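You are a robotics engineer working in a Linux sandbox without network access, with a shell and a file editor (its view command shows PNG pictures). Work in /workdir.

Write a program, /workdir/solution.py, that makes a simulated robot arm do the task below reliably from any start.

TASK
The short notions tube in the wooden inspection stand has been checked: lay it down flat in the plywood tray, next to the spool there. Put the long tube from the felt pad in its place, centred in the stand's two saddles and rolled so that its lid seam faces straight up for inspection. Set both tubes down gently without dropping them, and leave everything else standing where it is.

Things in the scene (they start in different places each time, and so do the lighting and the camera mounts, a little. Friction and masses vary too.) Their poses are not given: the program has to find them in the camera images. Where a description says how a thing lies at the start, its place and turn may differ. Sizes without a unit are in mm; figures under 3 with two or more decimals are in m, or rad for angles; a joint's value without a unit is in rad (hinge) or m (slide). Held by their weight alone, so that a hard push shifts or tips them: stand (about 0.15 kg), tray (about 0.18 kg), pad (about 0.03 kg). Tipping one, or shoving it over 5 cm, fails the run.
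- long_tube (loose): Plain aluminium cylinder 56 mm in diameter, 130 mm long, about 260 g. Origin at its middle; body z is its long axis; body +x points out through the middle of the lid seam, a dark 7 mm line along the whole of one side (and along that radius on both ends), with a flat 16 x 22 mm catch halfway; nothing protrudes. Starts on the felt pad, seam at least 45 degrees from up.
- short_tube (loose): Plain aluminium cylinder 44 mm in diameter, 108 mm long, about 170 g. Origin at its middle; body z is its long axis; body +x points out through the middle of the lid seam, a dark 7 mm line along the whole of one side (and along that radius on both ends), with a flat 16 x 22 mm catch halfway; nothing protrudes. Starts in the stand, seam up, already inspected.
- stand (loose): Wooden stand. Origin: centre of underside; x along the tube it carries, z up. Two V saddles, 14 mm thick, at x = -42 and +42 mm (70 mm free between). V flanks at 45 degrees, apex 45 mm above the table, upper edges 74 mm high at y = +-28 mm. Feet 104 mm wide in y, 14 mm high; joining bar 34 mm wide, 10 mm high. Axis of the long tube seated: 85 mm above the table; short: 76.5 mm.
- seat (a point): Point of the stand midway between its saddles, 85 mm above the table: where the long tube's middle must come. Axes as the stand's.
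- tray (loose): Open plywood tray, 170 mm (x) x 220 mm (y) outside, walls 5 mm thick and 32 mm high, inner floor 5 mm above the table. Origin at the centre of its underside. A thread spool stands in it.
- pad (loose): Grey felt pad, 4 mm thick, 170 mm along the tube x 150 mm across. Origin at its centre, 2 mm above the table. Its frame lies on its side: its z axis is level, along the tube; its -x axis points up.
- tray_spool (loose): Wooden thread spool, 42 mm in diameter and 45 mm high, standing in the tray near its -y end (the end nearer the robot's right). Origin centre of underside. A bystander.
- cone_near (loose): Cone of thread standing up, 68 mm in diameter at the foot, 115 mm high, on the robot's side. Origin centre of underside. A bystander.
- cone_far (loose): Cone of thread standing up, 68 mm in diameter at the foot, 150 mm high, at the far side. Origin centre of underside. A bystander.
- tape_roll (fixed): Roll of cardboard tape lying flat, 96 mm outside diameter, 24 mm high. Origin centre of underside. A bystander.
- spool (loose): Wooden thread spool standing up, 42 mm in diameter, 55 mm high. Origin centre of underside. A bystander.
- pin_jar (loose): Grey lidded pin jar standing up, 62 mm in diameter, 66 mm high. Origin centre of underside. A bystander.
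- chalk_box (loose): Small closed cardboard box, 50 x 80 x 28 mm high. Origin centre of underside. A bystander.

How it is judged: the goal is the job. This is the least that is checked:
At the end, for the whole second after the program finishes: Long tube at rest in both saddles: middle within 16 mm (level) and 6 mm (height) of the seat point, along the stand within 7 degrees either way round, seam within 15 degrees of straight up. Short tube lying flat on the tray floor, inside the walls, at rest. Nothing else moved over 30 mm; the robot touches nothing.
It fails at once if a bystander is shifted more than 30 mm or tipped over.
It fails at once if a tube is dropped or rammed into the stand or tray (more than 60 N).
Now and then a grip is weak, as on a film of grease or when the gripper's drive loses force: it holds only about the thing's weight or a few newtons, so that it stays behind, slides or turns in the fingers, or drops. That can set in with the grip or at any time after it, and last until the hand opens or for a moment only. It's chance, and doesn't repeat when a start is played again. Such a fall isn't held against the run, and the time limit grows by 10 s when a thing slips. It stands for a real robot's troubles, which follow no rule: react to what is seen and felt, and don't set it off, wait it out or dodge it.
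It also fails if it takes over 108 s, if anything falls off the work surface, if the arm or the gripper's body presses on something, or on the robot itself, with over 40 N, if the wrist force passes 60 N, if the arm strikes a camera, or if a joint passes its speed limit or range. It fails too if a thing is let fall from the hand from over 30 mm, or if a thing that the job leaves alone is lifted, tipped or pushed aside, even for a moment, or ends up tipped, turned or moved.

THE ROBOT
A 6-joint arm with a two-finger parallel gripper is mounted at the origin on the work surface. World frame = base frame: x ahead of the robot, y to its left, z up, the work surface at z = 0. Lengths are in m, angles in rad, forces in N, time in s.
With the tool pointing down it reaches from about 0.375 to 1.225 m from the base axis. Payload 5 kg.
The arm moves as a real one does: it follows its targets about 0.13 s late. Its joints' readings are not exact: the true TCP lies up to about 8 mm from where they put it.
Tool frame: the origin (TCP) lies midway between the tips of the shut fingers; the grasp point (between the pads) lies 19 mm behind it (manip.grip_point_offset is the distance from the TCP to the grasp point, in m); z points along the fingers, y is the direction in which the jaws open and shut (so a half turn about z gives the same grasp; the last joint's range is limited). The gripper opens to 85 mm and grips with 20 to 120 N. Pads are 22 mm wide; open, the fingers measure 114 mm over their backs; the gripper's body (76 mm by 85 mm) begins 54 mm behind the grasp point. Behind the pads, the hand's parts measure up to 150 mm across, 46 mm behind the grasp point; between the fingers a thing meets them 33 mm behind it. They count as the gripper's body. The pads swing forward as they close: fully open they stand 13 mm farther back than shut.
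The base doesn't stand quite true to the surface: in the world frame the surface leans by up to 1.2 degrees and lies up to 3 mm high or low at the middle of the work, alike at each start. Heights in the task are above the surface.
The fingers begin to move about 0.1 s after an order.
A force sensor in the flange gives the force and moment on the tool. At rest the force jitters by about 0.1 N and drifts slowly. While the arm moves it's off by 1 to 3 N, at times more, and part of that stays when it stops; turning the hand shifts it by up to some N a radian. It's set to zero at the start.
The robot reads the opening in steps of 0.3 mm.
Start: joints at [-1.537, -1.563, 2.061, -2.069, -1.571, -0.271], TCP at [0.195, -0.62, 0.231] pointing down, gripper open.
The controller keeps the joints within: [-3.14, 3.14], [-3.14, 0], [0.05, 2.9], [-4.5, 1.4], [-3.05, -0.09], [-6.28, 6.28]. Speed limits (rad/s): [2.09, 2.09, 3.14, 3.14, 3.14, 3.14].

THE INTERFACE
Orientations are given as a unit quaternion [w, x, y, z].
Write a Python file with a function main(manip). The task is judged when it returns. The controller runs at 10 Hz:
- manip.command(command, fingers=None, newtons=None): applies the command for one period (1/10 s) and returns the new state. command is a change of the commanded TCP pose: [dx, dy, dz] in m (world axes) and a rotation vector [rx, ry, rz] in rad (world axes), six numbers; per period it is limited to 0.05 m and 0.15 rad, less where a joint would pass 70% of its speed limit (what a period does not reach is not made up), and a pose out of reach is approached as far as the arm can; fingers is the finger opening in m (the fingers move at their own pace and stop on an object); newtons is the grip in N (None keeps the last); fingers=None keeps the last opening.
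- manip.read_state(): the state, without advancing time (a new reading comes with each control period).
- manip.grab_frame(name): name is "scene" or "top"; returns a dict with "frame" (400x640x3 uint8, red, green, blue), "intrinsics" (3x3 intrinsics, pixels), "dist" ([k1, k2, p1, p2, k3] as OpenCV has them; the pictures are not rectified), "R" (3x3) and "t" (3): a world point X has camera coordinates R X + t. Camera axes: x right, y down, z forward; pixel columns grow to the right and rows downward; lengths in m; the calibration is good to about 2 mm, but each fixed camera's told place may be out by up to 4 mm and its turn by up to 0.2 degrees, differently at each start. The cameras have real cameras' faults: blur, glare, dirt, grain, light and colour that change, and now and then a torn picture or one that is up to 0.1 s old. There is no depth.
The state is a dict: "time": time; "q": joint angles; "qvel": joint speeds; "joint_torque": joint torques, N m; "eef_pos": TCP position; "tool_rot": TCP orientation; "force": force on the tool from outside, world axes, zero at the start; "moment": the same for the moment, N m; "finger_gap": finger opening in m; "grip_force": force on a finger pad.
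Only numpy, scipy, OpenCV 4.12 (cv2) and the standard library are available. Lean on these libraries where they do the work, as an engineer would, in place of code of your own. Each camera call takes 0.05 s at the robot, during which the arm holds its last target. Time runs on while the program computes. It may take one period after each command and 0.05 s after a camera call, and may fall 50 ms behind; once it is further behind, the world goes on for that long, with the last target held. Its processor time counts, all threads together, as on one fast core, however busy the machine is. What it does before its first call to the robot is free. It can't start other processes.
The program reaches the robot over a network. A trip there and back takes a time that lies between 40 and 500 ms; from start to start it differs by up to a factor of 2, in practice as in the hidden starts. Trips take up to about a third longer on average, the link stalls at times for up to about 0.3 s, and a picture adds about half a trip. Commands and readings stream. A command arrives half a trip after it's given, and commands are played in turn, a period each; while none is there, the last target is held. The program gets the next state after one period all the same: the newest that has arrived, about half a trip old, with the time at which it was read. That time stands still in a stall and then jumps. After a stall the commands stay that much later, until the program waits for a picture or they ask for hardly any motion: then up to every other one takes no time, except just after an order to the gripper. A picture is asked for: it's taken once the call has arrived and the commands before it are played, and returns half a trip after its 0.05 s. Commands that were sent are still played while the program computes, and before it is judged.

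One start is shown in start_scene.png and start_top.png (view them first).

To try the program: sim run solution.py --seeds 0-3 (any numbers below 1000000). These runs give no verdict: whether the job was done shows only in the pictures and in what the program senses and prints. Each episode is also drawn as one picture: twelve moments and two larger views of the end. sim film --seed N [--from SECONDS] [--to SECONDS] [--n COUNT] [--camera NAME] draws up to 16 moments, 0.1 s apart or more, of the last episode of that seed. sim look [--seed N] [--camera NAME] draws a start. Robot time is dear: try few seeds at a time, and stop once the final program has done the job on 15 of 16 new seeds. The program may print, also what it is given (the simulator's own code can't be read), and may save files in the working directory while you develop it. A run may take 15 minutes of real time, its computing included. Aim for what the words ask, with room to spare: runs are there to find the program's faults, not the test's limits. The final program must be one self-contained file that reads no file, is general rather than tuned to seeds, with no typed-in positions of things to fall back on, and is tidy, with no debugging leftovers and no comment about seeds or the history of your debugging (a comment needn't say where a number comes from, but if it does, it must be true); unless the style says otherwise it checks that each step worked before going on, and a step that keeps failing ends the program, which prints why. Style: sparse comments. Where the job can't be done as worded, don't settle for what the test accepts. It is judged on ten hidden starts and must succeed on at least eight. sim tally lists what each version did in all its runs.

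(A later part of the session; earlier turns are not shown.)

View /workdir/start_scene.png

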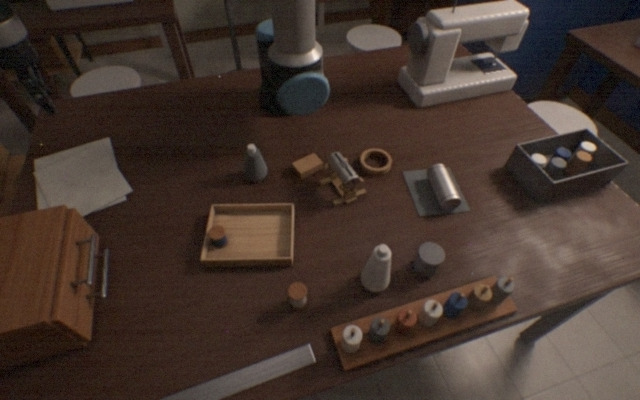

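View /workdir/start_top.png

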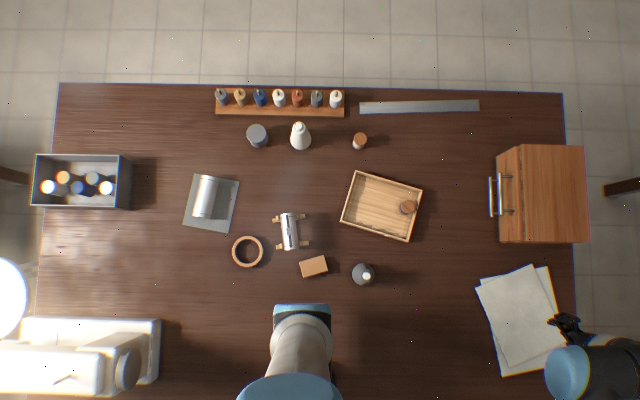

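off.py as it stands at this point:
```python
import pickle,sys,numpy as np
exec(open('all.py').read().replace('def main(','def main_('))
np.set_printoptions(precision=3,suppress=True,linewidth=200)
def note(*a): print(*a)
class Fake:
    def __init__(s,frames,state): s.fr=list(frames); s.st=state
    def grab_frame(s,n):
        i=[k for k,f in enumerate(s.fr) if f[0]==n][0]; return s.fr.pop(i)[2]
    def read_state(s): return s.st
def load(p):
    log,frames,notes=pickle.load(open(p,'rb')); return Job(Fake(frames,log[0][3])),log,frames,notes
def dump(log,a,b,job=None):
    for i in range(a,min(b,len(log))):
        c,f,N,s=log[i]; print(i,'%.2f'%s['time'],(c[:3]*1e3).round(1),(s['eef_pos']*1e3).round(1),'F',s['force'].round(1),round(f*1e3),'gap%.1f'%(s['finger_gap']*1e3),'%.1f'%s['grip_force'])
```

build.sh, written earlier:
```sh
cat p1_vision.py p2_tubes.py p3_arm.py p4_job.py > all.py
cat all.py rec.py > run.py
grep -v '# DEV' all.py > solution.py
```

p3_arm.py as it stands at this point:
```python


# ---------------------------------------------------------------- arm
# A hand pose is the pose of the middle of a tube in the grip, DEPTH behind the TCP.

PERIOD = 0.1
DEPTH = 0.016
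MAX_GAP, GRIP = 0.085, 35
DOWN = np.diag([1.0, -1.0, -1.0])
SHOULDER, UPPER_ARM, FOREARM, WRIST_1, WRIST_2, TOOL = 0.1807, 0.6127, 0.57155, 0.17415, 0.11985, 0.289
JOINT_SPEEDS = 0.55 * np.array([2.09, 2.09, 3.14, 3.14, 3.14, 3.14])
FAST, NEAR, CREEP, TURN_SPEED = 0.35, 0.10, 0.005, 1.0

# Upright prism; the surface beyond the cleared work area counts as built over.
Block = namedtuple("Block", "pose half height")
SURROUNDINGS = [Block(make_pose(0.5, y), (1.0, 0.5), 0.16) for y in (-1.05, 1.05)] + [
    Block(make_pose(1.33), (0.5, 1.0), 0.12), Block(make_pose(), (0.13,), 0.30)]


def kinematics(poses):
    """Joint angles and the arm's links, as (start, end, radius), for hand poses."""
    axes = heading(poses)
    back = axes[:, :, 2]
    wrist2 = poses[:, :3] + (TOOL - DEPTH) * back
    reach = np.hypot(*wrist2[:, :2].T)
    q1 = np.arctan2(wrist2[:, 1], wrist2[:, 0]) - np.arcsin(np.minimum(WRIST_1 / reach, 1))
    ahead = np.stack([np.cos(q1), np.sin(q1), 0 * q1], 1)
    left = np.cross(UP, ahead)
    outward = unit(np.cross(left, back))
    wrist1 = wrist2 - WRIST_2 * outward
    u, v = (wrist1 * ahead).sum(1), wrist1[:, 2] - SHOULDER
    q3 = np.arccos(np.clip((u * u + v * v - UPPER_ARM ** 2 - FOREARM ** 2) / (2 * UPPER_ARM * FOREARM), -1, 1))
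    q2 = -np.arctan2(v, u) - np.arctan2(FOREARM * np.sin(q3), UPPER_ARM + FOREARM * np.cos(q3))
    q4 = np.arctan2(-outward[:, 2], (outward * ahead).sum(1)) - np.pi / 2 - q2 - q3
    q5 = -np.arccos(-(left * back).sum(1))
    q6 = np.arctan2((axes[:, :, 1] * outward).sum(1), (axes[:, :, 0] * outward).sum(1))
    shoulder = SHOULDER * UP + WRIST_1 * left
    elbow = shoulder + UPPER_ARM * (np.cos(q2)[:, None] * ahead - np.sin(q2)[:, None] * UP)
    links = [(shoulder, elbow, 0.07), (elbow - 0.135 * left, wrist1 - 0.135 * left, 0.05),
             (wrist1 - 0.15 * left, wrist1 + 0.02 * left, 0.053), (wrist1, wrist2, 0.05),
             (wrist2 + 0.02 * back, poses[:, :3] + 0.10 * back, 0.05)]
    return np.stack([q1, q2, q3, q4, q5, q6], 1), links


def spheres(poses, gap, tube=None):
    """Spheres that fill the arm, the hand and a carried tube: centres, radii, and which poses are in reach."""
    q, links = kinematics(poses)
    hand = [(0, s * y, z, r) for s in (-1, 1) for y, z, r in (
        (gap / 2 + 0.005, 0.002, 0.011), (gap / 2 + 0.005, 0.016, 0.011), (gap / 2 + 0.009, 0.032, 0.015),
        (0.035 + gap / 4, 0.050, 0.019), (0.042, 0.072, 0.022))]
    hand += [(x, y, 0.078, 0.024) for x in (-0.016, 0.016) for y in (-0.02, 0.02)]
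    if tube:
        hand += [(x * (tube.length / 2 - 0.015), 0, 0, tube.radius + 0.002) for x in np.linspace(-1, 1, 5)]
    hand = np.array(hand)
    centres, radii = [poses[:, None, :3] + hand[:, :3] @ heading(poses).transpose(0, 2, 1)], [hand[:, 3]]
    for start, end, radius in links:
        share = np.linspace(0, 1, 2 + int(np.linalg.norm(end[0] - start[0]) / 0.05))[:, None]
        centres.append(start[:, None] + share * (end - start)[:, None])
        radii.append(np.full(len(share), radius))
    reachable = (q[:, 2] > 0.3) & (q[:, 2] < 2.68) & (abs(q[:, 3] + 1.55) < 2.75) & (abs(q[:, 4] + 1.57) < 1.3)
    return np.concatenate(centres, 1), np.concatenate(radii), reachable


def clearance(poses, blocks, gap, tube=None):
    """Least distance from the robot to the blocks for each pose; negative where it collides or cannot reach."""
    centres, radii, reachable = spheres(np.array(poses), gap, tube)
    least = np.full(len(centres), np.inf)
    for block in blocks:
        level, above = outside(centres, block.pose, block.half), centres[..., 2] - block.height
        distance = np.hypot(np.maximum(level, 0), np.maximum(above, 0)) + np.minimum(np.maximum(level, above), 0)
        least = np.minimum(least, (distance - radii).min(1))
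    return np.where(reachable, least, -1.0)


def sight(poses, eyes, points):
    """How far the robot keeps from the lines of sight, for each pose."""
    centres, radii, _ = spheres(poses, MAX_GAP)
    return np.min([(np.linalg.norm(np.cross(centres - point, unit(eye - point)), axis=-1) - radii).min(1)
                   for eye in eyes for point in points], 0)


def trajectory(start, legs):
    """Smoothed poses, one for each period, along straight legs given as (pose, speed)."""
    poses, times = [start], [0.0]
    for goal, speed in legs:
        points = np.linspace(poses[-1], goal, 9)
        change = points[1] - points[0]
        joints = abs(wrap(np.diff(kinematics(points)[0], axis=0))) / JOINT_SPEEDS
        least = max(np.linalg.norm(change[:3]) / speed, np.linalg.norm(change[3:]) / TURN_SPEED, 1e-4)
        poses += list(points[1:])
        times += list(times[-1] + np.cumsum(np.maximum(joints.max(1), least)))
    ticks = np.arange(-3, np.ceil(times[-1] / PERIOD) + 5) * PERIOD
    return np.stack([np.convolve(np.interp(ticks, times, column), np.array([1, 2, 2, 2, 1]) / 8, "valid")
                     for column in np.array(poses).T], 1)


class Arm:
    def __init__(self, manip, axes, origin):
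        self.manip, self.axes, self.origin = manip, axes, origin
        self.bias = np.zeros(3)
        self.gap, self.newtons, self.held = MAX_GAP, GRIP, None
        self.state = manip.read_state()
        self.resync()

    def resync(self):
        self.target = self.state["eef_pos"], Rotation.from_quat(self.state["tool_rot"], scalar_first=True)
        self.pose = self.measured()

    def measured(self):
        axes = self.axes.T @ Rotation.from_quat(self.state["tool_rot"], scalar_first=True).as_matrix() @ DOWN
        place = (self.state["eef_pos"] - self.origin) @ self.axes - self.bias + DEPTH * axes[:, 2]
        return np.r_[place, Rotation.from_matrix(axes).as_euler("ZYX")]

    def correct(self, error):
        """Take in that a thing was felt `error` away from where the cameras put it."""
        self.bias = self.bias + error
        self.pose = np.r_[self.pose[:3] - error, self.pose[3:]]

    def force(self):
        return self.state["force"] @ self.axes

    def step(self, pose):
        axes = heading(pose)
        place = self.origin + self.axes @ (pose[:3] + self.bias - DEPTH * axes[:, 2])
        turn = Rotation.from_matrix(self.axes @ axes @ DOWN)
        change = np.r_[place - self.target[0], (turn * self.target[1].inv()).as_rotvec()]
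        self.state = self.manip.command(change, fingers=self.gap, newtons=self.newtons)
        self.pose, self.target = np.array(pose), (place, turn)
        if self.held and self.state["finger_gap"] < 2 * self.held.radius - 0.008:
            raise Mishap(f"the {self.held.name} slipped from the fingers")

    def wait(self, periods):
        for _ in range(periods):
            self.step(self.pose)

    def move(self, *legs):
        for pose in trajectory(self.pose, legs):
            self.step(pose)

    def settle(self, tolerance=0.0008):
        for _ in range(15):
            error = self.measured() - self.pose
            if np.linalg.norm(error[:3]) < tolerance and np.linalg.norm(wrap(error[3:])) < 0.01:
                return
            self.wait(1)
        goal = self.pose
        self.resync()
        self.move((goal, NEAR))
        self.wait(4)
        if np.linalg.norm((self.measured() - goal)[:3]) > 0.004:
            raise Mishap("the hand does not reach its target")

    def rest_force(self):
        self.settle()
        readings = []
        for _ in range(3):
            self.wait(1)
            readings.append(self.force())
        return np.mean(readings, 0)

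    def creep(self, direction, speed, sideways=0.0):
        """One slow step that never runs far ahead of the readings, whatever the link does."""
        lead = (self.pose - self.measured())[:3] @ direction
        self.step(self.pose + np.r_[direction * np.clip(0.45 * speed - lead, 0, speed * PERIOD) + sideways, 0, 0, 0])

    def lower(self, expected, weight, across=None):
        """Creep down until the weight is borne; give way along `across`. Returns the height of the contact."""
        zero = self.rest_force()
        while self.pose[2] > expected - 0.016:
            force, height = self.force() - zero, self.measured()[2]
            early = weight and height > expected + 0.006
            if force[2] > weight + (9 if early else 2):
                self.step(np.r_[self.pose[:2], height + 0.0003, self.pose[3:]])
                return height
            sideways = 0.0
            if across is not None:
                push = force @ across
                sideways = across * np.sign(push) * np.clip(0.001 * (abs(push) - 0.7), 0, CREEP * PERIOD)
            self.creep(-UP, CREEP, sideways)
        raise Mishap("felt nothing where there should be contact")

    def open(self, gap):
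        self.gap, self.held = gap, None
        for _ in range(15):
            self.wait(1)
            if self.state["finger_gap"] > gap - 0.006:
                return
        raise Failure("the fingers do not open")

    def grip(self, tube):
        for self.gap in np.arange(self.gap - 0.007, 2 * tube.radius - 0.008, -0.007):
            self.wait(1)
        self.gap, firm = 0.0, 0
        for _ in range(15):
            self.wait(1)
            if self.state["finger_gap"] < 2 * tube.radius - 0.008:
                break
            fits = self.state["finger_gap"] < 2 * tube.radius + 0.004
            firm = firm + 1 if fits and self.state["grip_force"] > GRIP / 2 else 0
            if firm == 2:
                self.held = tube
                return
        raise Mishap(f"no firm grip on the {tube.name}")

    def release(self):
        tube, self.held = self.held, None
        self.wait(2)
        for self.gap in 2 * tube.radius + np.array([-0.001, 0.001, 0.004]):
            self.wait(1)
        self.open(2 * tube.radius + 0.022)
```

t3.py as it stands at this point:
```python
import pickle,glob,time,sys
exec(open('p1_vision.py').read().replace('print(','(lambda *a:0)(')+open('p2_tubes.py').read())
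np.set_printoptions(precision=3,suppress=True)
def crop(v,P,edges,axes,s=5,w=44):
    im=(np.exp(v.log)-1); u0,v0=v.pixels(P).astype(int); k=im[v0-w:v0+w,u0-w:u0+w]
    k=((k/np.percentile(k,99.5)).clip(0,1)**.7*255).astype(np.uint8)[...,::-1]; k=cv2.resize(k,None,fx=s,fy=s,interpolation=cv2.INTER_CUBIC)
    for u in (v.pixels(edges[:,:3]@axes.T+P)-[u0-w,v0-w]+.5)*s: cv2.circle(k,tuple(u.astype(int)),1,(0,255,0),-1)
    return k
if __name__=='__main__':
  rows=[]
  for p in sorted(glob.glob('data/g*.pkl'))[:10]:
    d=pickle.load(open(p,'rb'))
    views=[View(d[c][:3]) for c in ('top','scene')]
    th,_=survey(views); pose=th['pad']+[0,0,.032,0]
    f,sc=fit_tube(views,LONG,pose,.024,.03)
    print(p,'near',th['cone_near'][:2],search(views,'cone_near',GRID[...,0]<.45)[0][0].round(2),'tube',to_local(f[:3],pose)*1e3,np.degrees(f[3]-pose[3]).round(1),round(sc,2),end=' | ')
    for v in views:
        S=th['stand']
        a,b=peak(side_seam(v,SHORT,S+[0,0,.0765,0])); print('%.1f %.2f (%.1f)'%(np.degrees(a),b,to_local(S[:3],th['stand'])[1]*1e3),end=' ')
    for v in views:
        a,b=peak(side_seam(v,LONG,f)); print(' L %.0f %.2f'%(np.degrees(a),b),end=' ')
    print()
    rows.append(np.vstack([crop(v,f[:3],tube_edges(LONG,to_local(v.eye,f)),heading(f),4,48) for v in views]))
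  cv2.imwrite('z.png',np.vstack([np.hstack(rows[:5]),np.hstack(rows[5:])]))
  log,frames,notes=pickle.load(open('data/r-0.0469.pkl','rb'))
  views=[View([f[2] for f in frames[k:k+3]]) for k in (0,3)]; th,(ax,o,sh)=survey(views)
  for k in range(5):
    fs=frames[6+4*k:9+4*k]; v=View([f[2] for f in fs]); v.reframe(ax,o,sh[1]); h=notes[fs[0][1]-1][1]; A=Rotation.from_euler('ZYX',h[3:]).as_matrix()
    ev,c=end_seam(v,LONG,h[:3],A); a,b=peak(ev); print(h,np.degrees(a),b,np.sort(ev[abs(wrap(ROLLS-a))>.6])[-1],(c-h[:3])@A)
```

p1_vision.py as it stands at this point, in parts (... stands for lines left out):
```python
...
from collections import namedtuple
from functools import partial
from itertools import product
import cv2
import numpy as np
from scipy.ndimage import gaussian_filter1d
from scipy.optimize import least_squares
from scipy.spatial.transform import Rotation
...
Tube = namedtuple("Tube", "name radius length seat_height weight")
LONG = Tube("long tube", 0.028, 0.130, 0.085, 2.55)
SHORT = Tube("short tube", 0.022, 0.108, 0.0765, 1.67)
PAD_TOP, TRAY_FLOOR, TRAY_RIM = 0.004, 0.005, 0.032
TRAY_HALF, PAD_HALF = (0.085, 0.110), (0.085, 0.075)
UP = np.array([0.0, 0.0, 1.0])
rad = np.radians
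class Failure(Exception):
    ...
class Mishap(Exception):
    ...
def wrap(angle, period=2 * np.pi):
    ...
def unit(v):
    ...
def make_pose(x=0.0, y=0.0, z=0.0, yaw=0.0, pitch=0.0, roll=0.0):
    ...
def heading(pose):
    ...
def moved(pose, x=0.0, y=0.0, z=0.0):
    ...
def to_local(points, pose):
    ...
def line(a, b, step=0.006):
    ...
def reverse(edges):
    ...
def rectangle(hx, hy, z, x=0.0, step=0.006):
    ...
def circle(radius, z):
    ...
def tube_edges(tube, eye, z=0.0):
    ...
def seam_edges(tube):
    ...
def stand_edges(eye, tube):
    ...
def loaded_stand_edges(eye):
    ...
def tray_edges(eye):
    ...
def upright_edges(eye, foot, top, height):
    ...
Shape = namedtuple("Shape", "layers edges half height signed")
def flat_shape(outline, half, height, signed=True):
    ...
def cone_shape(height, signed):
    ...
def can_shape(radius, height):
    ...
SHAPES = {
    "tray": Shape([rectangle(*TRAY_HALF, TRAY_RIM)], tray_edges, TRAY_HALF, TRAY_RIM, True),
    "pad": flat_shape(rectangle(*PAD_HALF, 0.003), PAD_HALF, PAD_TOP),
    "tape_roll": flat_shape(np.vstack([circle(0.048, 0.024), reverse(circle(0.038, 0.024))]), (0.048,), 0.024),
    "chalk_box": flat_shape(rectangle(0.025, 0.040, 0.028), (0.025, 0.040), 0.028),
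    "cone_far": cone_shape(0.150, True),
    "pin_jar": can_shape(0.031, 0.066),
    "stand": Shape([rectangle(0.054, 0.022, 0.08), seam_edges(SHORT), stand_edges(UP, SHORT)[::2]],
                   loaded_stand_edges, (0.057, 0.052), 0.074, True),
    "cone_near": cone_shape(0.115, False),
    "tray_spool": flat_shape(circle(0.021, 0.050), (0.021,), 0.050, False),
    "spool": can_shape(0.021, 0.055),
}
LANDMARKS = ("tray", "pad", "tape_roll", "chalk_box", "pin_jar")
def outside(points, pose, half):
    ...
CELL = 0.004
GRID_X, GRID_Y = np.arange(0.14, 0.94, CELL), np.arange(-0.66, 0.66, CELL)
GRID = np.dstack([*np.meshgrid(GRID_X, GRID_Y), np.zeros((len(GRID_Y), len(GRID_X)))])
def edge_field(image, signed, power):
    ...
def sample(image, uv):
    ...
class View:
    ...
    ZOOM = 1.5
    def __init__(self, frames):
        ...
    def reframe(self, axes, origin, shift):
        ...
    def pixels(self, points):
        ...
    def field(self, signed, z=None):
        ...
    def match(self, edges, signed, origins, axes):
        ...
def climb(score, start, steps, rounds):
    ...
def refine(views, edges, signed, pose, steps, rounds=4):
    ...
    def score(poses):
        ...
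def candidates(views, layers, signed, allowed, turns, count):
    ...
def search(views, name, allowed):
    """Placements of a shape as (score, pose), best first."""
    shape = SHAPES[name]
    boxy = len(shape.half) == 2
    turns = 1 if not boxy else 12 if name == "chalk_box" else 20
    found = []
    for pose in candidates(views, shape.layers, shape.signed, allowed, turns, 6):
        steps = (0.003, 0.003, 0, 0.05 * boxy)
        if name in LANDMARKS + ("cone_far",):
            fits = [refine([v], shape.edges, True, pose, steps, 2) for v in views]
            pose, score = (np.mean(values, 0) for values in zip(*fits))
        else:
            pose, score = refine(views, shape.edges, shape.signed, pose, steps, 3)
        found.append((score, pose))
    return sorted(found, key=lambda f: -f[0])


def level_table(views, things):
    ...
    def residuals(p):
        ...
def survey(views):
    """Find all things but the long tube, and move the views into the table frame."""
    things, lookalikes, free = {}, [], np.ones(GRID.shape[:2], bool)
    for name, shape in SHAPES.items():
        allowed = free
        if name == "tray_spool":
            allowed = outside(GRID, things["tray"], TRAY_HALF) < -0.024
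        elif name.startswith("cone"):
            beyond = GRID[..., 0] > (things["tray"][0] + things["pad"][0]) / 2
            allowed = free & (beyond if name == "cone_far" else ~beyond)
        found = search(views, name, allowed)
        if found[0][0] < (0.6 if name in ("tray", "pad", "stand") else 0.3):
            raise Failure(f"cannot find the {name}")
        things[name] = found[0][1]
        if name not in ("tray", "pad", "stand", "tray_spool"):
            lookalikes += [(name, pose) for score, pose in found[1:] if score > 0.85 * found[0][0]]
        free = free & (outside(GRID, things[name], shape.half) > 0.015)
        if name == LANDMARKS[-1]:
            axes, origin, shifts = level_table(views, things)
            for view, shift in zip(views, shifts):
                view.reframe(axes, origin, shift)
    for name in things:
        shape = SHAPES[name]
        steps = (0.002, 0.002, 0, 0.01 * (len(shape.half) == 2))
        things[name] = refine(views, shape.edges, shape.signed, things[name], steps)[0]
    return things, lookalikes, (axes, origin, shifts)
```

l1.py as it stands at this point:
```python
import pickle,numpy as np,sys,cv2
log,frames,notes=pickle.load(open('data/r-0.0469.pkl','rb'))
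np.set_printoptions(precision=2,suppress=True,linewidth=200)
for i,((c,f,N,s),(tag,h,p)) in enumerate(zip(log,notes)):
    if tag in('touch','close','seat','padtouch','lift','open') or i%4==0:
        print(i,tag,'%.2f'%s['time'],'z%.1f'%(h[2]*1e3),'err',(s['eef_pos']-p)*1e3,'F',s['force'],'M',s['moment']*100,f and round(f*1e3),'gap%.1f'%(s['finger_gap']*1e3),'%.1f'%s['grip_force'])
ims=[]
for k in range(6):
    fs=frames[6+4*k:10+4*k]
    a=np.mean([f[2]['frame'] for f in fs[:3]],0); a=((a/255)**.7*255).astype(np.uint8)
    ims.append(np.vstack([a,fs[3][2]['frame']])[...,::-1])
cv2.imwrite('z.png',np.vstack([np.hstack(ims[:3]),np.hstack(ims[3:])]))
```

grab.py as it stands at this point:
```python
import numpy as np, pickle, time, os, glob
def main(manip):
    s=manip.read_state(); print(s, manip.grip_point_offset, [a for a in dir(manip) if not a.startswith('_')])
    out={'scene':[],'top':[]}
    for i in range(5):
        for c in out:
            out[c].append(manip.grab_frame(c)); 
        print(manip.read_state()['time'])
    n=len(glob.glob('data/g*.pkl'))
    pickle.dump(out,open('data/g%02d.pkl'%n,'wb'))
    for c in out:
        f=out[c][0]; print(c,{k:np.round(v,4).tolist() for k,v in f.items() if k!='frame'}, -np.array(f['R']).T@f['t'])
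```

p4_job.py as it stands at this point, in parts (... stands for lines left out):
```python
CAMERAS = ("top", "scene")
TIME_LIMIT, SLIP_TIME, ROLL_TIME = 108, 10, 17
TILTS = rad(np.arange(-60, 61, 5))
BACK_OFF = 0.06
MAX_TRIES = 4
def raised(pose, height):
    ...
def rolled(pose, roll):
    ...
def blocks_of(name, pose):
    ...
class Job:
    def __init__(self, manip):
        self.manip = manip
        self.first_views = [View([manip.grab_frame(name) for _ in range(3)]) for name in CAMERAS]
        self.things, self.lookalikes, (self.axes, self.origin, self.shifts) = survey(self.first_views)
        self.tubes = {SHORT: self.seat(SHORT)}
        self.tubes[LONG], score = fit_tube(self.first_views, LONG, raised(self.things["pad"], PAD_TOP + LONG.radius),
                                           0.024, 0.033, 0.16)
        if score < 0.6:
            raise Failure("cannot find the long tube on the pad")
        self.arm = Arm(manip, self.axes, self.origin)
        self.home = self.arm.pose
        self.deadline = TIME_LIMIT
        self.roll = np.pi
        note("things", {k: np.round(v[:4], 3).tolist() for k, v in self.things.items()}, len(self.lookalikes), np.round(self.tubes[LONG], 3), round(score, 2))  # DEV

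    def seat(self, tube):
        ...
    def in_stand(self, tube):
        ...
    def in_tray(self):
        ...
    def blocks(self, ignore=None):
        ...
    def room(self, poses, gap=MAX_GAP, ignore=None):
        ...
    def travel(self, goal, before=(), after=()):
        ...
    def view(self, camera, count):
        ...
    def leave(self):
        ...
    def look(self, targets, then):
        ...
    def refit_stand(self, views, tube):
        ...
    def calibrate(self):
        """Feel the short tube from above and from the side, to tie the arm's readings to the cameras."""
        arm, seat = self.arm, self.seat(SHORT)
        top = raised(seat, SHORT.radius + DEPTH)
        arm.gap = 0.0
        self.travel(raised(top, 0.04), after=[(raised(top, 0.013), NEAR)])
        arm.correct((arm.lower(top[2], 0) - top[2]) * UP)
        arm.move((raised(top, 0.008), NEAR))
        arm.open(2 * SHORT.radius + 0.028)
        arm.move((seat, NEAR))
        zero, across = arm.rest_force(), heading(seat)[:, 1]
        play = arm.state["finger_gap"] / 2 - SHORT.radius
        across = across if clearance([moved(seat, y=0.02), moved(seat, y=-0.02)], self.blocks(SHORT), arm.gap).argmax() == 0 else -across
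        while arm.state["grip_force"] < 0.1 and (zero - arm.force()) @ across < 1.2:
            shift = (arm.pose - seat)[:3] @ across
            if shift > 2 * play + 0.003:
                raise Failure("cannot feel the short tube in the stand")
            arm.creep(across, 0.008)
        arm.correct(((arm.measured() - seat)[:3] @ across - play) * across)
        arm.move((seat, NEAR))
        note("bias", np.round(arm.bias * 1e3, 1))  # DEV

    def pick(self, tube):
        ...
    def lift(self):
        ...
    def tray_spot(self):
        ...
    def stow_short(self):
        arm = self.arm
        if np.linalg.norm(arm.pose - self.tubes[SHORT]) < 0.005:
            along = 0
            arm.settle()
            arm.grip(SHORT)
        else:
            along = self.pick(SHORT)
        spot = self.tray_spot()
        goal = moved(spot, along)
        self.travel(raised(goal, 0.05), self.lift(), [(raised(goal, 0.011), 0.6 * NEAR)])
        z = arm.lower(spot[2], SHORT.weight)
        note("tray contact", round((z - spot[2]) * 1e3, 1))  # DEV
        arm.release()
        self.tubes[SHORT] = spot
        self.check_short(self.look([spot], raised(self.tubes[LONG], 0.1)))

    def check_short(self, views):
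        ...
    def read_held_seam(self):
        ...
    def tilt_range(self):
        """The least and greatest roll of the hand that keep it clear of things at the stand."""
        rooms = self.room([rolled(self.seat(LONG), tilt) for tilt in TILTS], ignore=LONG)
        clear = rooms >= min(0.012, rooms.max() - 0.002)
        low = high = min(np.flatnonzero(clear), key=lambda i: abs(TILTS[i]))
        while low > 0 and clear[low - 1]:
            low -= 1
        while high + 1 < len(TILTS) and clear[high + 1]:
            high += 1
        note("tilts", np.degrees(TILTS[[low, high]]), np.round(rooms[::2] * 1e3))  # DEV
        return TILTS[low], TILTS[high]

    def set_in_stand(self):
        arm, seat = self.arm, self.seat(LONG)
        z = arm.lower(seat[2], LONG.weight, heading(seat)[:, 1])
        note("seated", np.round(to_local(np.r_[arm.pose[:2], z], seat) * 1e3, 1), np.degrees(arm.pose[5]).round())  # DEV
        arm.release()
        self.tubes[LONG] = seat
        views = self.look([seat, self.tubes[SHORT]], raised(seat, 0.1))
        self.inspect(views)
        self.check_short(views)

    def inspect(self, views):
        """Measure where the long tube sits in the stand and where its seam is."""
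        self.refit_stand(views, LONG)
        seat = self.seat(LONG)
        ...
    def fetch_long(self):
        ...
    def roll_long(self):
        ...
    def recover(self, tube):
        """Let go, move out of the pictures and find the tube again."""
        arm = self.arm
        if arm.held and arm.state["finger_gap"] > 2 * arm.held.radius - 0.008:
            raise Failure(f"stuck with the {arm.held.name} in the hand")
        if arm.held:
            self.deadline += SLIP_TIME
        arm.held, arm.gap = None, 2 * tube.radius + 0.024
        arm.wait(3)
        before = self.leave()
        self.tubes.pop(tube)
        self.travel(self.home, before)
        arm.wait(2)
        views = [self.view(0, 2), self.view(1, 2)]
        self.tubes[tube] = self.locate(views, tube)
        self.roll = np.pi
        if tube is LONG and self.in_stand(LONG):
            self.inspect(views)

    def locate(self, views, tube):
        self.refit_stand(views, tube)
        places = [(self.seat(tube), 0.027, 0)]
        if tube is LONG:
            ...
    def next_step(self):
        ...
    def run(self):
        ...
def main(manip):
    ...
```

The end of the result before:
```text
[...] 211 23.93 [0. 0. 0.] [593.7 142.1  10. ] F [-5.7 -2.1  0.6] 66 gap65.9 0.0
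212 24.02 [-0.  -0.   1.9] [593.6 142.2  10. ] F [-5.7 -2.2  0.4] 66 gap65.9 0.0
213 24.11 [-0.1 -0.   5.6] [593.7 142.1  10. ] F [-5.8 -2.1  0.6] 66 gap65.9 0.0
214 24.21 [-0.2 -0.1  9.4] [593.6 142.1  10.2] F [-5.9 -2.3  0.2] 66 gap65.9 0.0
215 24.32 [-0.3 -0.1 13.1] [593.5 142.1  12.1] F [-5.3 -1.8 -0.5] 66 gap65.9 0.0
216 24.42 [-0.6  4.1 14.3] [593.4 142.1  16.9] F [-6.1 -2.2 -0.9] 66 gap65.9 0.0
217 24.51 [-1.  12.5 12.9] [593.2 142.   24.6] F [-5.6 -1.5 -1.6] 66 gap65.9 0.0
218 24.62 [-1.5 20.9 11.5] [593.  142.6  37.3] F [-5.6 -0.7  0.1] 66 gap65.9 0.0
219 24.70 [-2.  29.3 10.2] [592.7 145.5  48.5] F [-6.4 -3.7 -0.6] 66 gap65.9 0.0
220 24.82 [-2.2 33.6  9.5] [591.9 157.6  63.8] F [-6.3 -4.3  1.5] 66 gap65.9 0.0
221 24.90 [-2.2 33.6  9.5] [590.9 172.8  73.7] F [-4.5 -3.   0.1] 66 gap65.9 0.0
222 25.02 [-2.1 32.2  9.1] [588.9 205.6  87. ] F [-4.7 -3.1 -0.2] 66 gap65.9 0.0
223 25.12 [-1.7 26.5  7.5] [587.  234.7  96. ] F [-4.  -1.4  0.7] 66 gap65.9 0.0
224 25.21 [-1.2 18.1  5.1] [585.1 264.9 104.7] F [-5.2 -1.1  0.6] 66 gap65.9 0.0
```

```bash
cd /workdir; python3 - <<'E'
s=open('p3_arm.py').read()
s=s.replace('''SURROUNDINGS = [Block(make_pose(0.5, y), (1.0, 0.5), 0.16) for y in (-1.05, 1.05)] + [
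    Block(make_pose(1.33), (0.5, 1.0), 0.12), Block(make_pose(), (0.13,), 0.30)]''','''SURROUNDINGS = [Block(make_pose(0.5, -1.05), (1.0, 0.5), 0.16), Block(make_pose(0.5, 1.05), (1.0, 0.5), 0.16),
                Block(make_pose(1.33), (0.5, 1.0), 0.12)]''').replace("height + 0.0003,","height,")
open('p3_arm.py','w').write(s)
s=open('p1_vision.py').read()
s=s.replace("allowed, turns, 6)","allowed, turns, 14 if name == \"spool\" else 6)").replace("score > 0.85 * found","score > 0.8 * found")
open('p1_vision.py','w').write(s)
E
sh build.sh; python3 - <<'E'
from off import *
import glob,off
off.note=lambda *a:0
st=pickle.load(open('data/r-0.0469.pkl','rb'))[0][0][3]
for p in sorted(glob.glob('data/g*.pkl')):
    d=pickle.load(open(p,'rb')); j=Job(Fake([(c,0,f) for c in d for f in d[c]],st)); S=j.things['stand']
    f,sc=refine(j.first_views,lambda e:stand_edges(e,SHORT),True,S,(.003,.003,0,.02))
    t,sc2=fit_tube(j.first_views,SHORT,j.seat(SHORT),.015,0)
    print(to_local(f[:3],S)*1e3,np.degrees(f[3]-S[3]).round(1),round(sc,2),to_local(t[:3],j.seat(SHORT))*1e3,round(sc2,2),j.things['spool'][:2],[(n,p[:2]) for n,p in j.lookalikes],np.degrees(j.tilt_range()))
E
```

```text
[0.374 0.022 0.   ] -0.1 1.65 [-3.764  0.205  0.   ] 1.32 [ 0.779 -0.009] [('pin_jar', array([ 0.428, -0.15 ]))] [-15.  15.]
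[-0.322  0.422  0.   ] 0.1 1.18 [0.662 1.172 0.   ] 1.64 [ 0.722 -0.123] [('spool', array([ 0.881, -0.077]))] [-15.  15.]
[0.261 0.462 0.   ] 0.0 1.58 [0.04 0.79 0.  ] 1.39 [0.754 0.177] [('spool', array([ 0.89 , -0.081]))] [-15.  15.]
[-1.876  1.499  0.   ] 1.0 1.31 [2.402 0.378 0.   ] 1.64 [ 0.883 -0.078] [('spool', array([0.759, 0.123])), ('spool', array([0.893, 0.102]))] [-15.  15.]
[-1.177  0.147  0.   ] -0.3 1.34 [ 6.784 -0.098  0.   ] 1.44 [0.761 0.004] [('pin_jar', array([ 0.403, -0.138])), ('pin_jar', array([ 0.871, -0.081])), ('spool', array([ 0.878, -0.077])), ('spool', array([0.888, 0.102]))] [-15.  15.]
[-2.574  0.828  0.   ] 0.9 1.19 [2.142 0.276 0.   ] 1.43 [ 0.762 -0.154] [('cone_far', array([0.736, 0.017])), ('spool', array([ 0.883, -0.076]))] [-15.  15.]
[-1.902  0.201  0.   ] -0.3 1.42 [4.697 0.659 0.   ] 1.33 [ 0.768 -0.164] [('spool', array([ 0.882, -0.077])), ('spool', array([0.892, 0.104]))] [-15.  15.]
[1.182 0.096 0.   ] 0.1 1.45 [-1.786 -0.298  0.   ] 1.59 [0.756 0.019] [('pin_jar', array([ 0.372, -0.158]))] [-15.  15.]
[-1.769  0.726  0.   ] 0.0 1.2 [3.286 1.472 0.   ] 1.45 [0.694 0.127] [('spool', array([0.891, 0.104])), ('spool', array([ 0.879, -0.077]))] [-15.  15.]
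[-1.62  1.37  0.  ] 0.4 1.49 [2.419 0.955 0.   ] 1.65 [0.744 0.011] [] [-15.  15.]
```

```bash
cd /workdir; python3 - <<'E'
s=open('p4_job.py').read()
s=s.replace('''        self.tubes = {SHORT: self.seat(SHORT)}
''','''        self.refit_stand(self.first_views, SHORT)
        self.tubes = {SHORT: fit_tube(self.first_views, SHORT, self.seat(SHORT), 0.015, 0)[0]}
''')
s=s.replace('''        if np.linalg.norm(arm.pose - self.tubes[SHORT]) < 0.005:
            along = 0
''','''        if np.linalg.norm(arm.pose - self.seat(SHORT)) < 0.003:
            along = to_local(arm.pose[:3], self.tubes[SHORT])[0]
''')
open('p4_job.py','w').write(s)
E
sh build.sh; python3 - <<'E'
from off import *
import glob,off
off.note=lambda *a:0
st=pickle.load(open('data/r-0.0469.pkl','rb'))[0][0][3]
for p in sorted(glob.glob('data/g*.pkl')):
    d=pickle.load(open(p,'rb')); j=Job(Fake([(c,0,f) for c in d for f in d[c]],st)); j.tubes[SHORT]=j.tray_spot()
    print(np.degrees(j.tilt_range()), j.room([j.tray_spot()],.066,SHORT), j.room([j.tubes[LONG]],.085,LONG))
E
sim run run.py --seeds 6 | cut -c1-300
```

```text
[-55.  60.] [0.013] [0.086]
[-60.  60.] [0.018] [0.064]
[-60.  60.] [0.013] [0.121]
[-45.  60.] [0.025] [0.053]
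[-60.  25.] [0.022] [0.109]
[-60.  60.] [0.009] [0.095]
[-60.  60.] [0.015] [0.071]
[-60.  60.] [0.025] [0.136]
[-60.  60.] [0.017] [0.147]
[-55.  60.] [0.017] [0.068]
seed 6: ran (64.83 s, 1.45 s of it while the program computed)
  peaks (forces smoothed over 0.04 s; joint_speed as a share of its limit): {'wrist_N': 27.33, 'joint_speed': 0.35}
  printed:
    2.8 stand moved [-1.9  0.2  0. ] -0.4 1.43
    2.8 things {'tray': [0.596, 0.126, 0.0, 0.213], 'pad': [0.579, 0.356, 0.0, 0.14], 'tape_roll': [0.359, -0.143, 0.0, -1.571], 'chalk_box': [0.411, 0.022, 0.0, -0.002], 'cone_far': [0.761, 0.149, 0.0, -1.571], 'pin_jar': [0.765, 0.001, 0.0, -1.571], 'stand': [0.599, -0.277, 0.0, -0.098], 'cone_nea
    14.5 bias [-0.3 -3.5 -3.8]
    14.5 step stow_short
    21.8 tray contact 0.7
    25.6 short in tray [ 1.6 -7.1  0. ] 1.1
    25.6 step fetch_long
    30.6 held seam 119.0 0.3
    30.6 tilts [-60.  60.] [24. 24. 24. 25. 25. 26. 28. 26. 25. 25. 24. 24. 22.]
    37.1 seated [ 0.   0.5 -0.5] -30.0
    41.1 stand moved [ 0.4 -8.2  0. ] -0.6 1.35
    41.1 long in stand [-0.7 -0.1  0. ] 1.1 1.2
    41.1 seam expected 89.5 seen 28.1 0.07 [(20.6, 0.04), (35.5, 0.05)]
    41.1 short in tray [ 1.8 -7.2  0. ] 1.07
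    41.1 step roll_long
    41.1 tilts [-60.  60.] [24. 24. 24. 25. 25. 26. 28. 26. 25. 25. 24. 24. 18.]
    49.4 seated [0.4 0.5 0.4] -45.0
    53.5 stand moved [ 0.9 -7.8  0. ] -0.4 1.34
    53.5 long in stand [2.2 0.2 0. ] 0.6 1.31
    53.5 seam expected 0.0 seen -24.3 1.38 [(-25.3, 0.94), (-18.9, 0.4)]
    53.6 short in tray [ 1.8 -6.9  0. ] 1.07
    53.6 step roll_long
    53.6 tilts [-60.  60.] [24. 24. 24. 25. 25. 26. 28. 26. 25. 25. 24. 24. 14.]
    59.8 seated [-1.1  0.   1.7] 12.0
    63.4 stand moved [ 0.4 -9.8  0. ] 0.3 1.35
    63.4 long in stand [-1.6 -1.7  0. ] -1.7 1.22
    63.4 seam expected 0.0 seen -2.8 1.37 [(-4.0, 0.79), (-0.2, 0.59)]
    63.4 short in tray [ 1.7 -7.4  0. ] 1.08
    63.4 step None
    Done: the short tube is in the tray, the long tube's seam -3 degrees from up.
    rec data/r-0.0469.pkl
seed 6 drawn, picture: /workdir/pics/film_13_6.png
1 run
```

```bash
cd /workdir; python3 - <<'E'
from off import *
log,fr,no=pickle.load(open('data/r-0.0469.pkl','rb'))
dump(log,88,135)
E
```

View /workdir/pics/film_13_6.png

```text
88 11.72 [0. 0. 0.] [ 597.5 -277.4   60.8] F [-4.2 -0.5  0.8] 72 gap71.9 0.0
89 11.82 [0. 0. 0.] [ 597.5 -277.4   57.8] F [-4.7 -1.1  0.2] 72 gap71.9 0.0
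90 11.93 [0. 0. 0.] [ 597.6 -277.4   56.5] F [-4.8 -1.2  0.4] 72 gap71.9 0.0
91 12.03 [0. 0. 0.] [ 597.6 -277.5   56.3] F [-5.1 -0.8  0.3] 72 gap71.9 0.0
92 12.12 [0. 0. 0.] [ 597.6 -277.5   56.2] F [-5.2 -0.9  0.3] 72 gap71.9 0.0
93 12.22 [0. 0. 0.] [ 597.7 -277.5   56.3] F [-5.1 -0.8  0.4] 72 gap71.9 0.0
94 12.22 [0.1 0.8 0. ] [ 597.7 -277.5   56.3] F [-5.1 -0.8  0.4] 72 gap71.9 0.0
95 12.43 [0.1 0.8 0. ] [ 597.7 -277.5   56.3] F [-5.1 -0.8  0.4] 72 gap71.9 0.0
96 12.53 [0.1 0.8 0. ] [ 597.7 -277.5   56.3] F [-5.1 -0.8  0.4] 72 gap71.9 0.0
97 12.62 [0.1 0.8 0. ] [ 597.7 -277.    56.2] F [-4.7 -1.3  0.2] 72 gap71.9 0.0
98 12.72 [0.1 0.8 0. ] [ 597.8 -276.3   56.3] F [-5.3 -1.2  0. ] 72 gap71.9 0.0
99 12.83 [0.1 0.7 0. ] [ 597.8 -275.4   56.2] F [-5.1 -1.1 -0.2] 72 gap71.9 0.0
100 12.92 [0.1 0.8 0. ] [ 597.9 -274.8   56.3] F [-4.9 -1.1  0.1] 72 gap71.9 0.0
101 13.03 [0.1 0.7 0. ] [ 598.  -274.    56.3] F [-4.7 -1.2 -0.4] 72 gap71.9 0.0
102 13.13 [0.1 0.8 0. ] [ 598.1 -273.1   56.3] F [-4.5 -1.  -0.3] 72 gap71.9 0.0
103 13.21 [0.1 0.8 0. ] [ 598.1 -272.5   56.3] F [-4.4 -1.2 -0.4] 72 gap71.9 0.0
104 13.32 [0.1 0.7 0. ] [ 598.2 -271.7   56.3] F [-4.5 -1.8 -0.4] 72 gap71.9 0.0
105 13.43 [0.1 0.8 0. ] [ 598.3 -270.9   56.3] F [-4.7 -1.5 -0.4] 72 gap71.9 0.0
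106 13.51 [0.1 0.8 0. ] [ 598.4 -270.3   56.3] F [-4.6 -1.2 -0.5] 72 gap71.9 0.0
107 13.62 [0.1 0.7 0. ] [ 598.5 -269.4   56.3] F [-4.8 -1.7 -0.1] 72 gap71.9 0.0
108 13.72 [0.1 0.8 0. ] [ 598.5 -268.7   56.3] F [-4.7 -2.  -0.2] 72 gap71.9 0.0
109 13.83 [0.1 0.8 0. ] [ 598.6 -267.8   56.3] F [-4.9 -1.8  0.2] 72 gap71.9 0.0
110 13.93 [0.1 0.8 0. ] [ 598.7 -267.1   56.3] F [-5.  -2.  -0.4] 72 gap71.9 0.0
111 14.03 [-0.1 -1.2 -0. ] [ 598.8 -266.3   56.4] F [-4.7 -1.7 -0.5] 72 gap71.9 0.0
112 14.12 [-0.3 -3.3 -0. ] [ 598.8 -265.5   56.3] F [-4.8 -1.3 -0. ] 72 gap71.9 0.0
113 14.22 [-0.4 -4.2 -0. ] [ 598.9 -264.8   56.3] F [-4.8 -1.1 -0.2] 72 gap71.9 0.0
114 14.32 [-0.4 -4.2 -0. ] [ 598.8 -265.2   56.3] F [-4.9 -0.3 -0. ] 72 gap71.9 0.0
115 14.43 [-0.3 -2.9 -0. ] [ 598.6 -267.4   56.3] F [-5.6 -0.4  0.3] 72 gap71.9 0.0
116 14.53 [-0.1 -0.8 -0. ] [ 598.3 -270.8   56.3] F [-5.1 -0.5  0.6] 72 gap71.9 0.0
117 14.59 [0. 0. 0.] [ 598.1 -273.5   56.3] F [-4.7 -0.2  0.5] 72 gap71.9 0.0
118 14.59 [0. 0. 0.] [ 598.1 -273.5   56.3] F [-4.7 -0.2  0.5] 72 gap71.9 0.0
119 14.82 [0. 0. 0.] [ 597.4 -280.1   56.2] F [-5.1 -1.   0.2] 72 gap71.9 0.0
120 14.92 [0. 0. 0.] [ 597.3 -280.8   56.2] F [-5.  -0.6  0.4] 72 gap71.9 0.0
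121 15.02 [0. 0. 0.] [ 597.3 -280.9   56.2] F [-4.9 -0.2  0.5] 65 gap71.9 0.0
122 15.12 [0. 0. 0.] [ 597.3 -281.    56.2] F [-4.6 -0.1  0.5] 58 gap71.9 0.0
123 15.22 [0. 0. 0.] [ 597.3 -281.    56.2] F [-4.5 -0.4  0.3] 51 gap71.6 0.0
124 15.32 [0. 0. 0.] [ 597.3 -281.    56.2] F [-4.8 -0.4  0.3] 44 gap63.6 0.0
125 15.43 [0. 0. 0.] [ 597.3 -281.    56.2] F [-3.7  5.2  1.9] 37 gap56.7 2.5
126 15.50 [0. 0. 0.] [ 597.3 -280.9   56.2] F [-4.5 -0.3  0.4] 0 gap51.1 0.0
127 15.60 [0. 0. 0.] [ 597.3 -281.    56.2] F [-4.6 -0.2  0.1] 0 gap44.0 0.0
128 15.72 [0. 0. 0.] [ 597.4 -281.1   56.4] F [-5.5  0.7  3.6] 0 gap43.1 35.0
129 15.81 [0. 0. 0.] [ 597.4 -281.1   56.4] F [-5.6  0.3  3.6] 0 gap43.1 35.0
130 15.93 [-0.  -0.   1.2] [ 597.4 -281.1   56.4] F [-5.4  0.2  3.4] 0 gap43.1 35.0
131 16.02 [-0.1 -0.   3.7] [ 597.4 -281.1   56.4] F [-5.4  0.4  3.6] 0 gap43.1 35.0
132 16.13 [-0.1 -0.   6.2] [ 597.3 -281.    56.6] F [-5.1 -0.6 -1.5] 0 gap43.1 35.7
133 16.23 [-0.2 -0.1  8.7] [ 597.1 -280.8   58. ] F [-4.7 -0.9 -1.9] 0 gap43.1 35.8
134 16.32 [-0.3  2.1  9.2] [ 597.  -280.8   61.4] F [-4.9 -1.3 -3.2] 0 gap43.1 35.8
```

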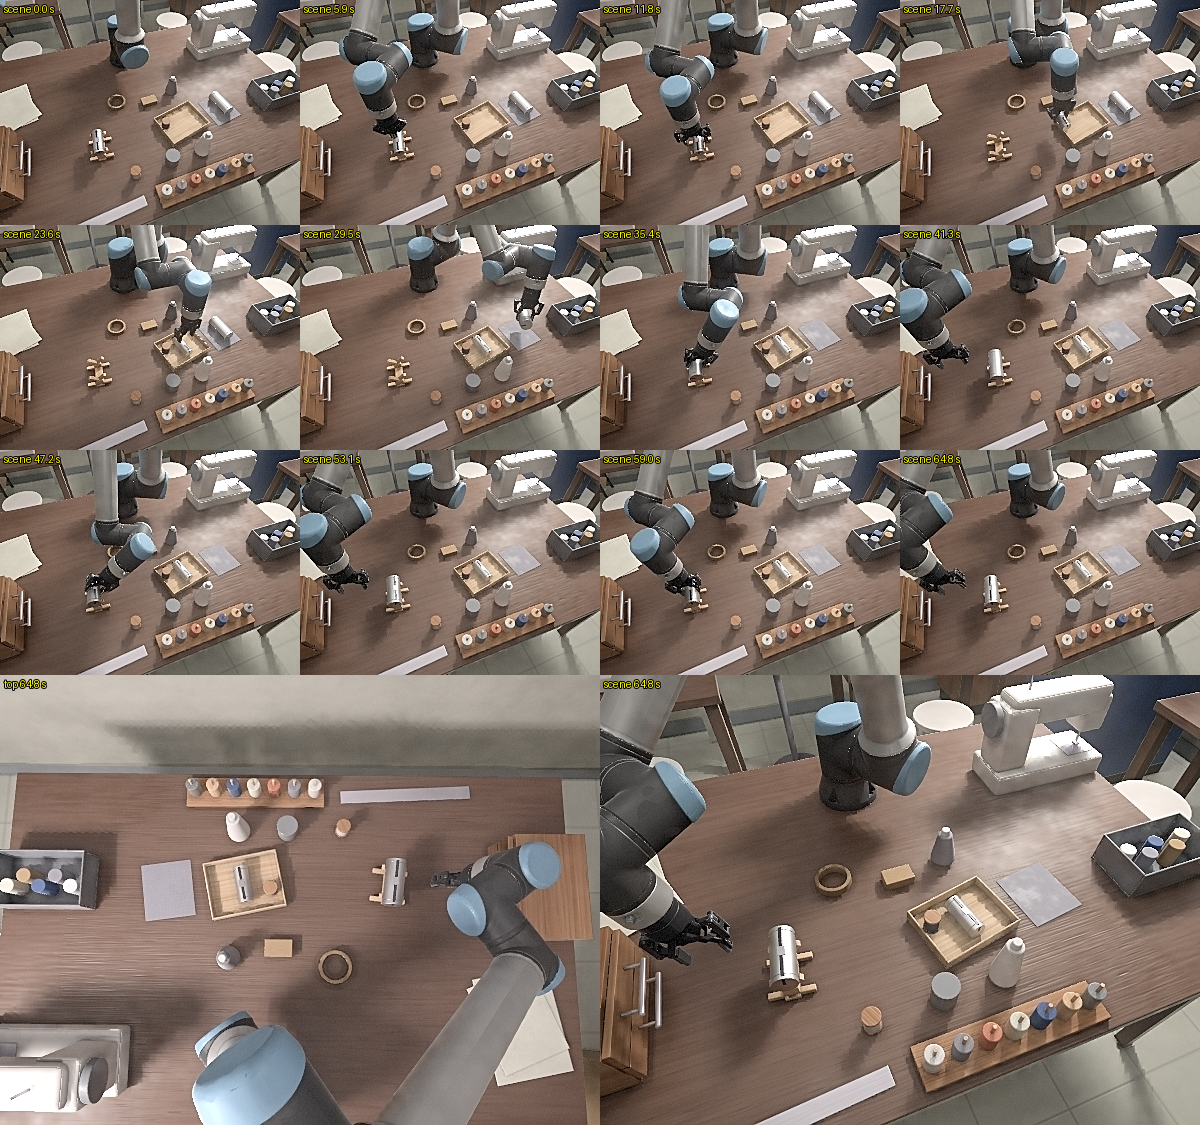

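```bash
cd /workdir; python3 - <<'E'
s=open('p4_job.py').read()
s=s.replace("@ across < 1.2:","@ across < 3:")
s=s.replace('''        self.inspect(views)
        self.check_short(views)
''','''        self.inspect(views)
        across = heading(seat)[:, 1]
        shove = (self.seat(LONG) - seat)[:3] @ across
        if 0.004 < abs(shove) < 0.012:  # the stand gave way to the hand, so the hand is that far off
            arm.correct(-shove * across)
        self.check_short(views)
''')
s=s.replace('''note("things", {k: np.round(v[:4], 3).tolist() for k, v in self.things.items()}, len''','''note("things", {k: np.round(v[[0, 1, 3]], 2).tolist() for k, v in self.things.items() if k in ("stand", "pad", "tray")}, len''').replace(", np.round(rooms[::2] * 1e3))  # DEV",")  # DEV")
open('p4_job.py','w').write(s)
s=open('p3_arm.py').read()
s=s.replace("make_pose(0.5, -1.05), (1.0, 0.5), 0.16)","make_pose(0.5, -1.03), (1.0, 0.5), 0.17)").replace("make_pose(0.5, 1.05), (1.0, 0.5), 0.16)","make_pose(0.5, 1.03), (1.0, 0.5), 0.17)")
open('p3_arm.py','w').write(s)
E
sh build.sh; sim run run.py --seeds 4,7,8 | cut -c1-220
```

```text
seed 4: ran (56.44 s, 1.34 s of it while the program computed)
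  peaks (forces smoothed over 0.04 s; joint_speed as a share of its limit): {'wrist_N': 49.26, 'joint_speed': 0.38}
  printed:
    3.2 stand moved [-0.8  0.2  0. ] -0.1 1.34
    3.2 things {'tray': [0.62, 0.34, -0.02], 'pad': [0.59, -0.3, 0.06], 'stand': [0.47, -0.03, -0.2]} 1 [ 0.589 -0.278  0.032  0.06   0.     0.   ] 1.3
    17.3 bias [ 0.9  4.4 -6.2]
    17.3 step stow_short
    25.3 tray contact -3.2
    30.1 short in tray [4.7 0.7 0. ] 1.35
    30.1 step fetch_long
    35.1 held seam -61.3 0.41
    35.1 tilts [-60.  25.]
    41.2 seated [ 0.  0. -2.] 1.0
    45.2 stand moved [0.7 0.2 0. ] -0.3 1.33
    45.2 long in stand [2.2 0.1 0. ] -0.9 1.32
    45.2 seam expected -60.7 seen -54.7 0.58 [(-54.9, 0.34), (-53.7, 0.19)]
    45.2 short in tray [4.5 1.  0. ] 1.34
    45.2 step roll_long
    45.2 tilts [-60.  25.]
    51.1 seated [-1.1 -0.   6.4] 25.0
    55.0 stand moved [0.4 1.6 0. ] -0.7 1.26
    55.0 long in stand [-1.5 -0.1  0. ] 0.0 1.38
    55.0 seam expected 0.0 seen 2.8 1.09 [(2.4, 0.6), (3.8, 0.44)]
    55.0 short in tray [4.7 0.7 0. ] 1.31
    55.0 step None
    Done: the short tube is in the tray, the long tube's seam 3 degrees from up.
    rec data/r-0.0265.pkl
seed 7: ran (54.56 s, 1.33 s of it while the program computed)
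  peaks (forces smoothed over 0.04 s; joint_speed as a share of its limit): {'wrist_N': 25.38, 'joint_speed': 0.57}
  printed:
    2.8 stand moved [-1.8  0.4  0. ] 0.1 1.19
    2.8 things {'tray': [0.61, -0.31, -0.13], 'pad': [0.61, 0.33, -0.41], 'stand': [0.55, -0.04, 0.19]} 3 [ 0.61   0.329  0.032 -0.442  0.     0.   ] 1.22
    16.5 bias [-1.   4.9 -5.3]
    16.5 step stow_short
    23.4 tray contact -0.4
    27.7 short in tray [-2.7 -1.4  0. ] 1.04
    27.8 step fetch_long
    33.0 held seam -55.7 0.46
    33.0 tilts [-60.  60.]
    38.8 seated [0.  0.3 1.1] 56.0
    43.2 stand moved [-0.1 -0.7  0. ] 1.9 1.12
    43.2 long in stand [-2.4 -0.7  0. ] 0.3 1.39
    43.3 seam expected 0.0 seen 12.7 1.39 [(13.1, 0.74), (11.8, 0.63)]
    43.3 short in tray [-1.7 -1.6  0. ] 1.12
    43.3 step roll_long
    43.3 tilts [-60.  60.]
    49.5 seated [1.2 0.  1. ] -6.0
    53.1 stand moved [0.4 0.3 0. ] 0.1 1.15
    53.2 long in stand [ 0.5 -0.1  0. ] 0.0 1.45
    53.2 seam expected 0.0 seen 0.4 1.29 [(0.2, 0.73), (0.9, 0.5)]
    53.2 short in tray [-1.7 -1.3  0. ] 1.11
    53.2 step None
    Done: the short tube is in the tray, the long tube's seam 0 degrees from up.
    rec data/r-0.0292.pkl
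seed 8: ran (65.98 s, 1.35 s of it while the program computed)
  peaks (forces smoothed over 0.04 s; joint_speed as a share of its limit): {'wrist_N': 36.49, 'joint_speed': 0.58}
  printed:
    3.0 stand moved [-1.6  1.4  0. ] 0.6 1.48
    3.0 things {'tray': [0.56, -0.06, -0.15], 'pad': [0.45, -0.29, -0.04], 'stand': [0.56, 0.33, -0.07]} 1 [ 0.446 -0.282  0.032 -0.047  0.     0.   ] 1.24
    15.5 bias [0.  0.  1.9]
    15.5 step stow_short
    23.3 tray contact -3.1
    27.4 short in tray [-3.  -5.8  0. ] 1.47
    27.4 step fetch_long
    32.3 held seam 136.5 0.35
    32.3 tilts [-50.  60.]
    38.0 seated [0.  0.  3.3] -38.0
    41.6 stand moved [-0.7 -1.2  0. ] 0.3 1.48
    41.6 long in stand [ 5.8 -0.8  0. ] -1.1 1.63
    41.6 seam expected 98.2 seen 78.8 0.12 [(73.6, 0.09), (91.5, 0.12)]
    41.6 short in tray [-1.9 -5.1  0. ] 1.41
    41.6 step roll_long
    41.6 tilts [-50.  60.]
    50.3 seated [-2.9 -0.4  0.8] -49.0
    53.9 stand moved [0.3 0.8 0. ] -1.0 1.43
    53.9 long in stand [-0.   0.2  0. ] -2.0 1.55
    53.9 seam expected 0.0 seen -5.7 0.93 [(-5.8, 0.59), (-5.1, 0.24)]
    53.9 short in tray [-2.1 -5.1  0. ] 1.41
    54.0 step roll_long
    54.0 tilts [-50.  60.]
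    60.7 seated [0.  0.  1.4] 3.0
    64.5 stand moved [ 0.4 -0.3  0. ] 0.9 1.39
    64.5 long in stand [0.2 1.3 0. ] -3.7 1.53
    64.5 seam expected 0.0 seen 0.3 1.13 [(-0.5, 0.71), (3.1, 0.34)]
    64.6 short in tray [-4.8 -3.8  0. ] 1.38
    64.6 step None
    Done: the short tube is in the tray, the long tube's seam 0 degrees from up.
    rec data/r-0.0587.pkl
seed 4 drawn, picture: /workdir/pics/film_16_4.png
seed 7 drawn, picture: /workdir/pics/film_16_7.png
seed 8 drawn, picture: /workdir/pics/film_16_8.png
3 run
```

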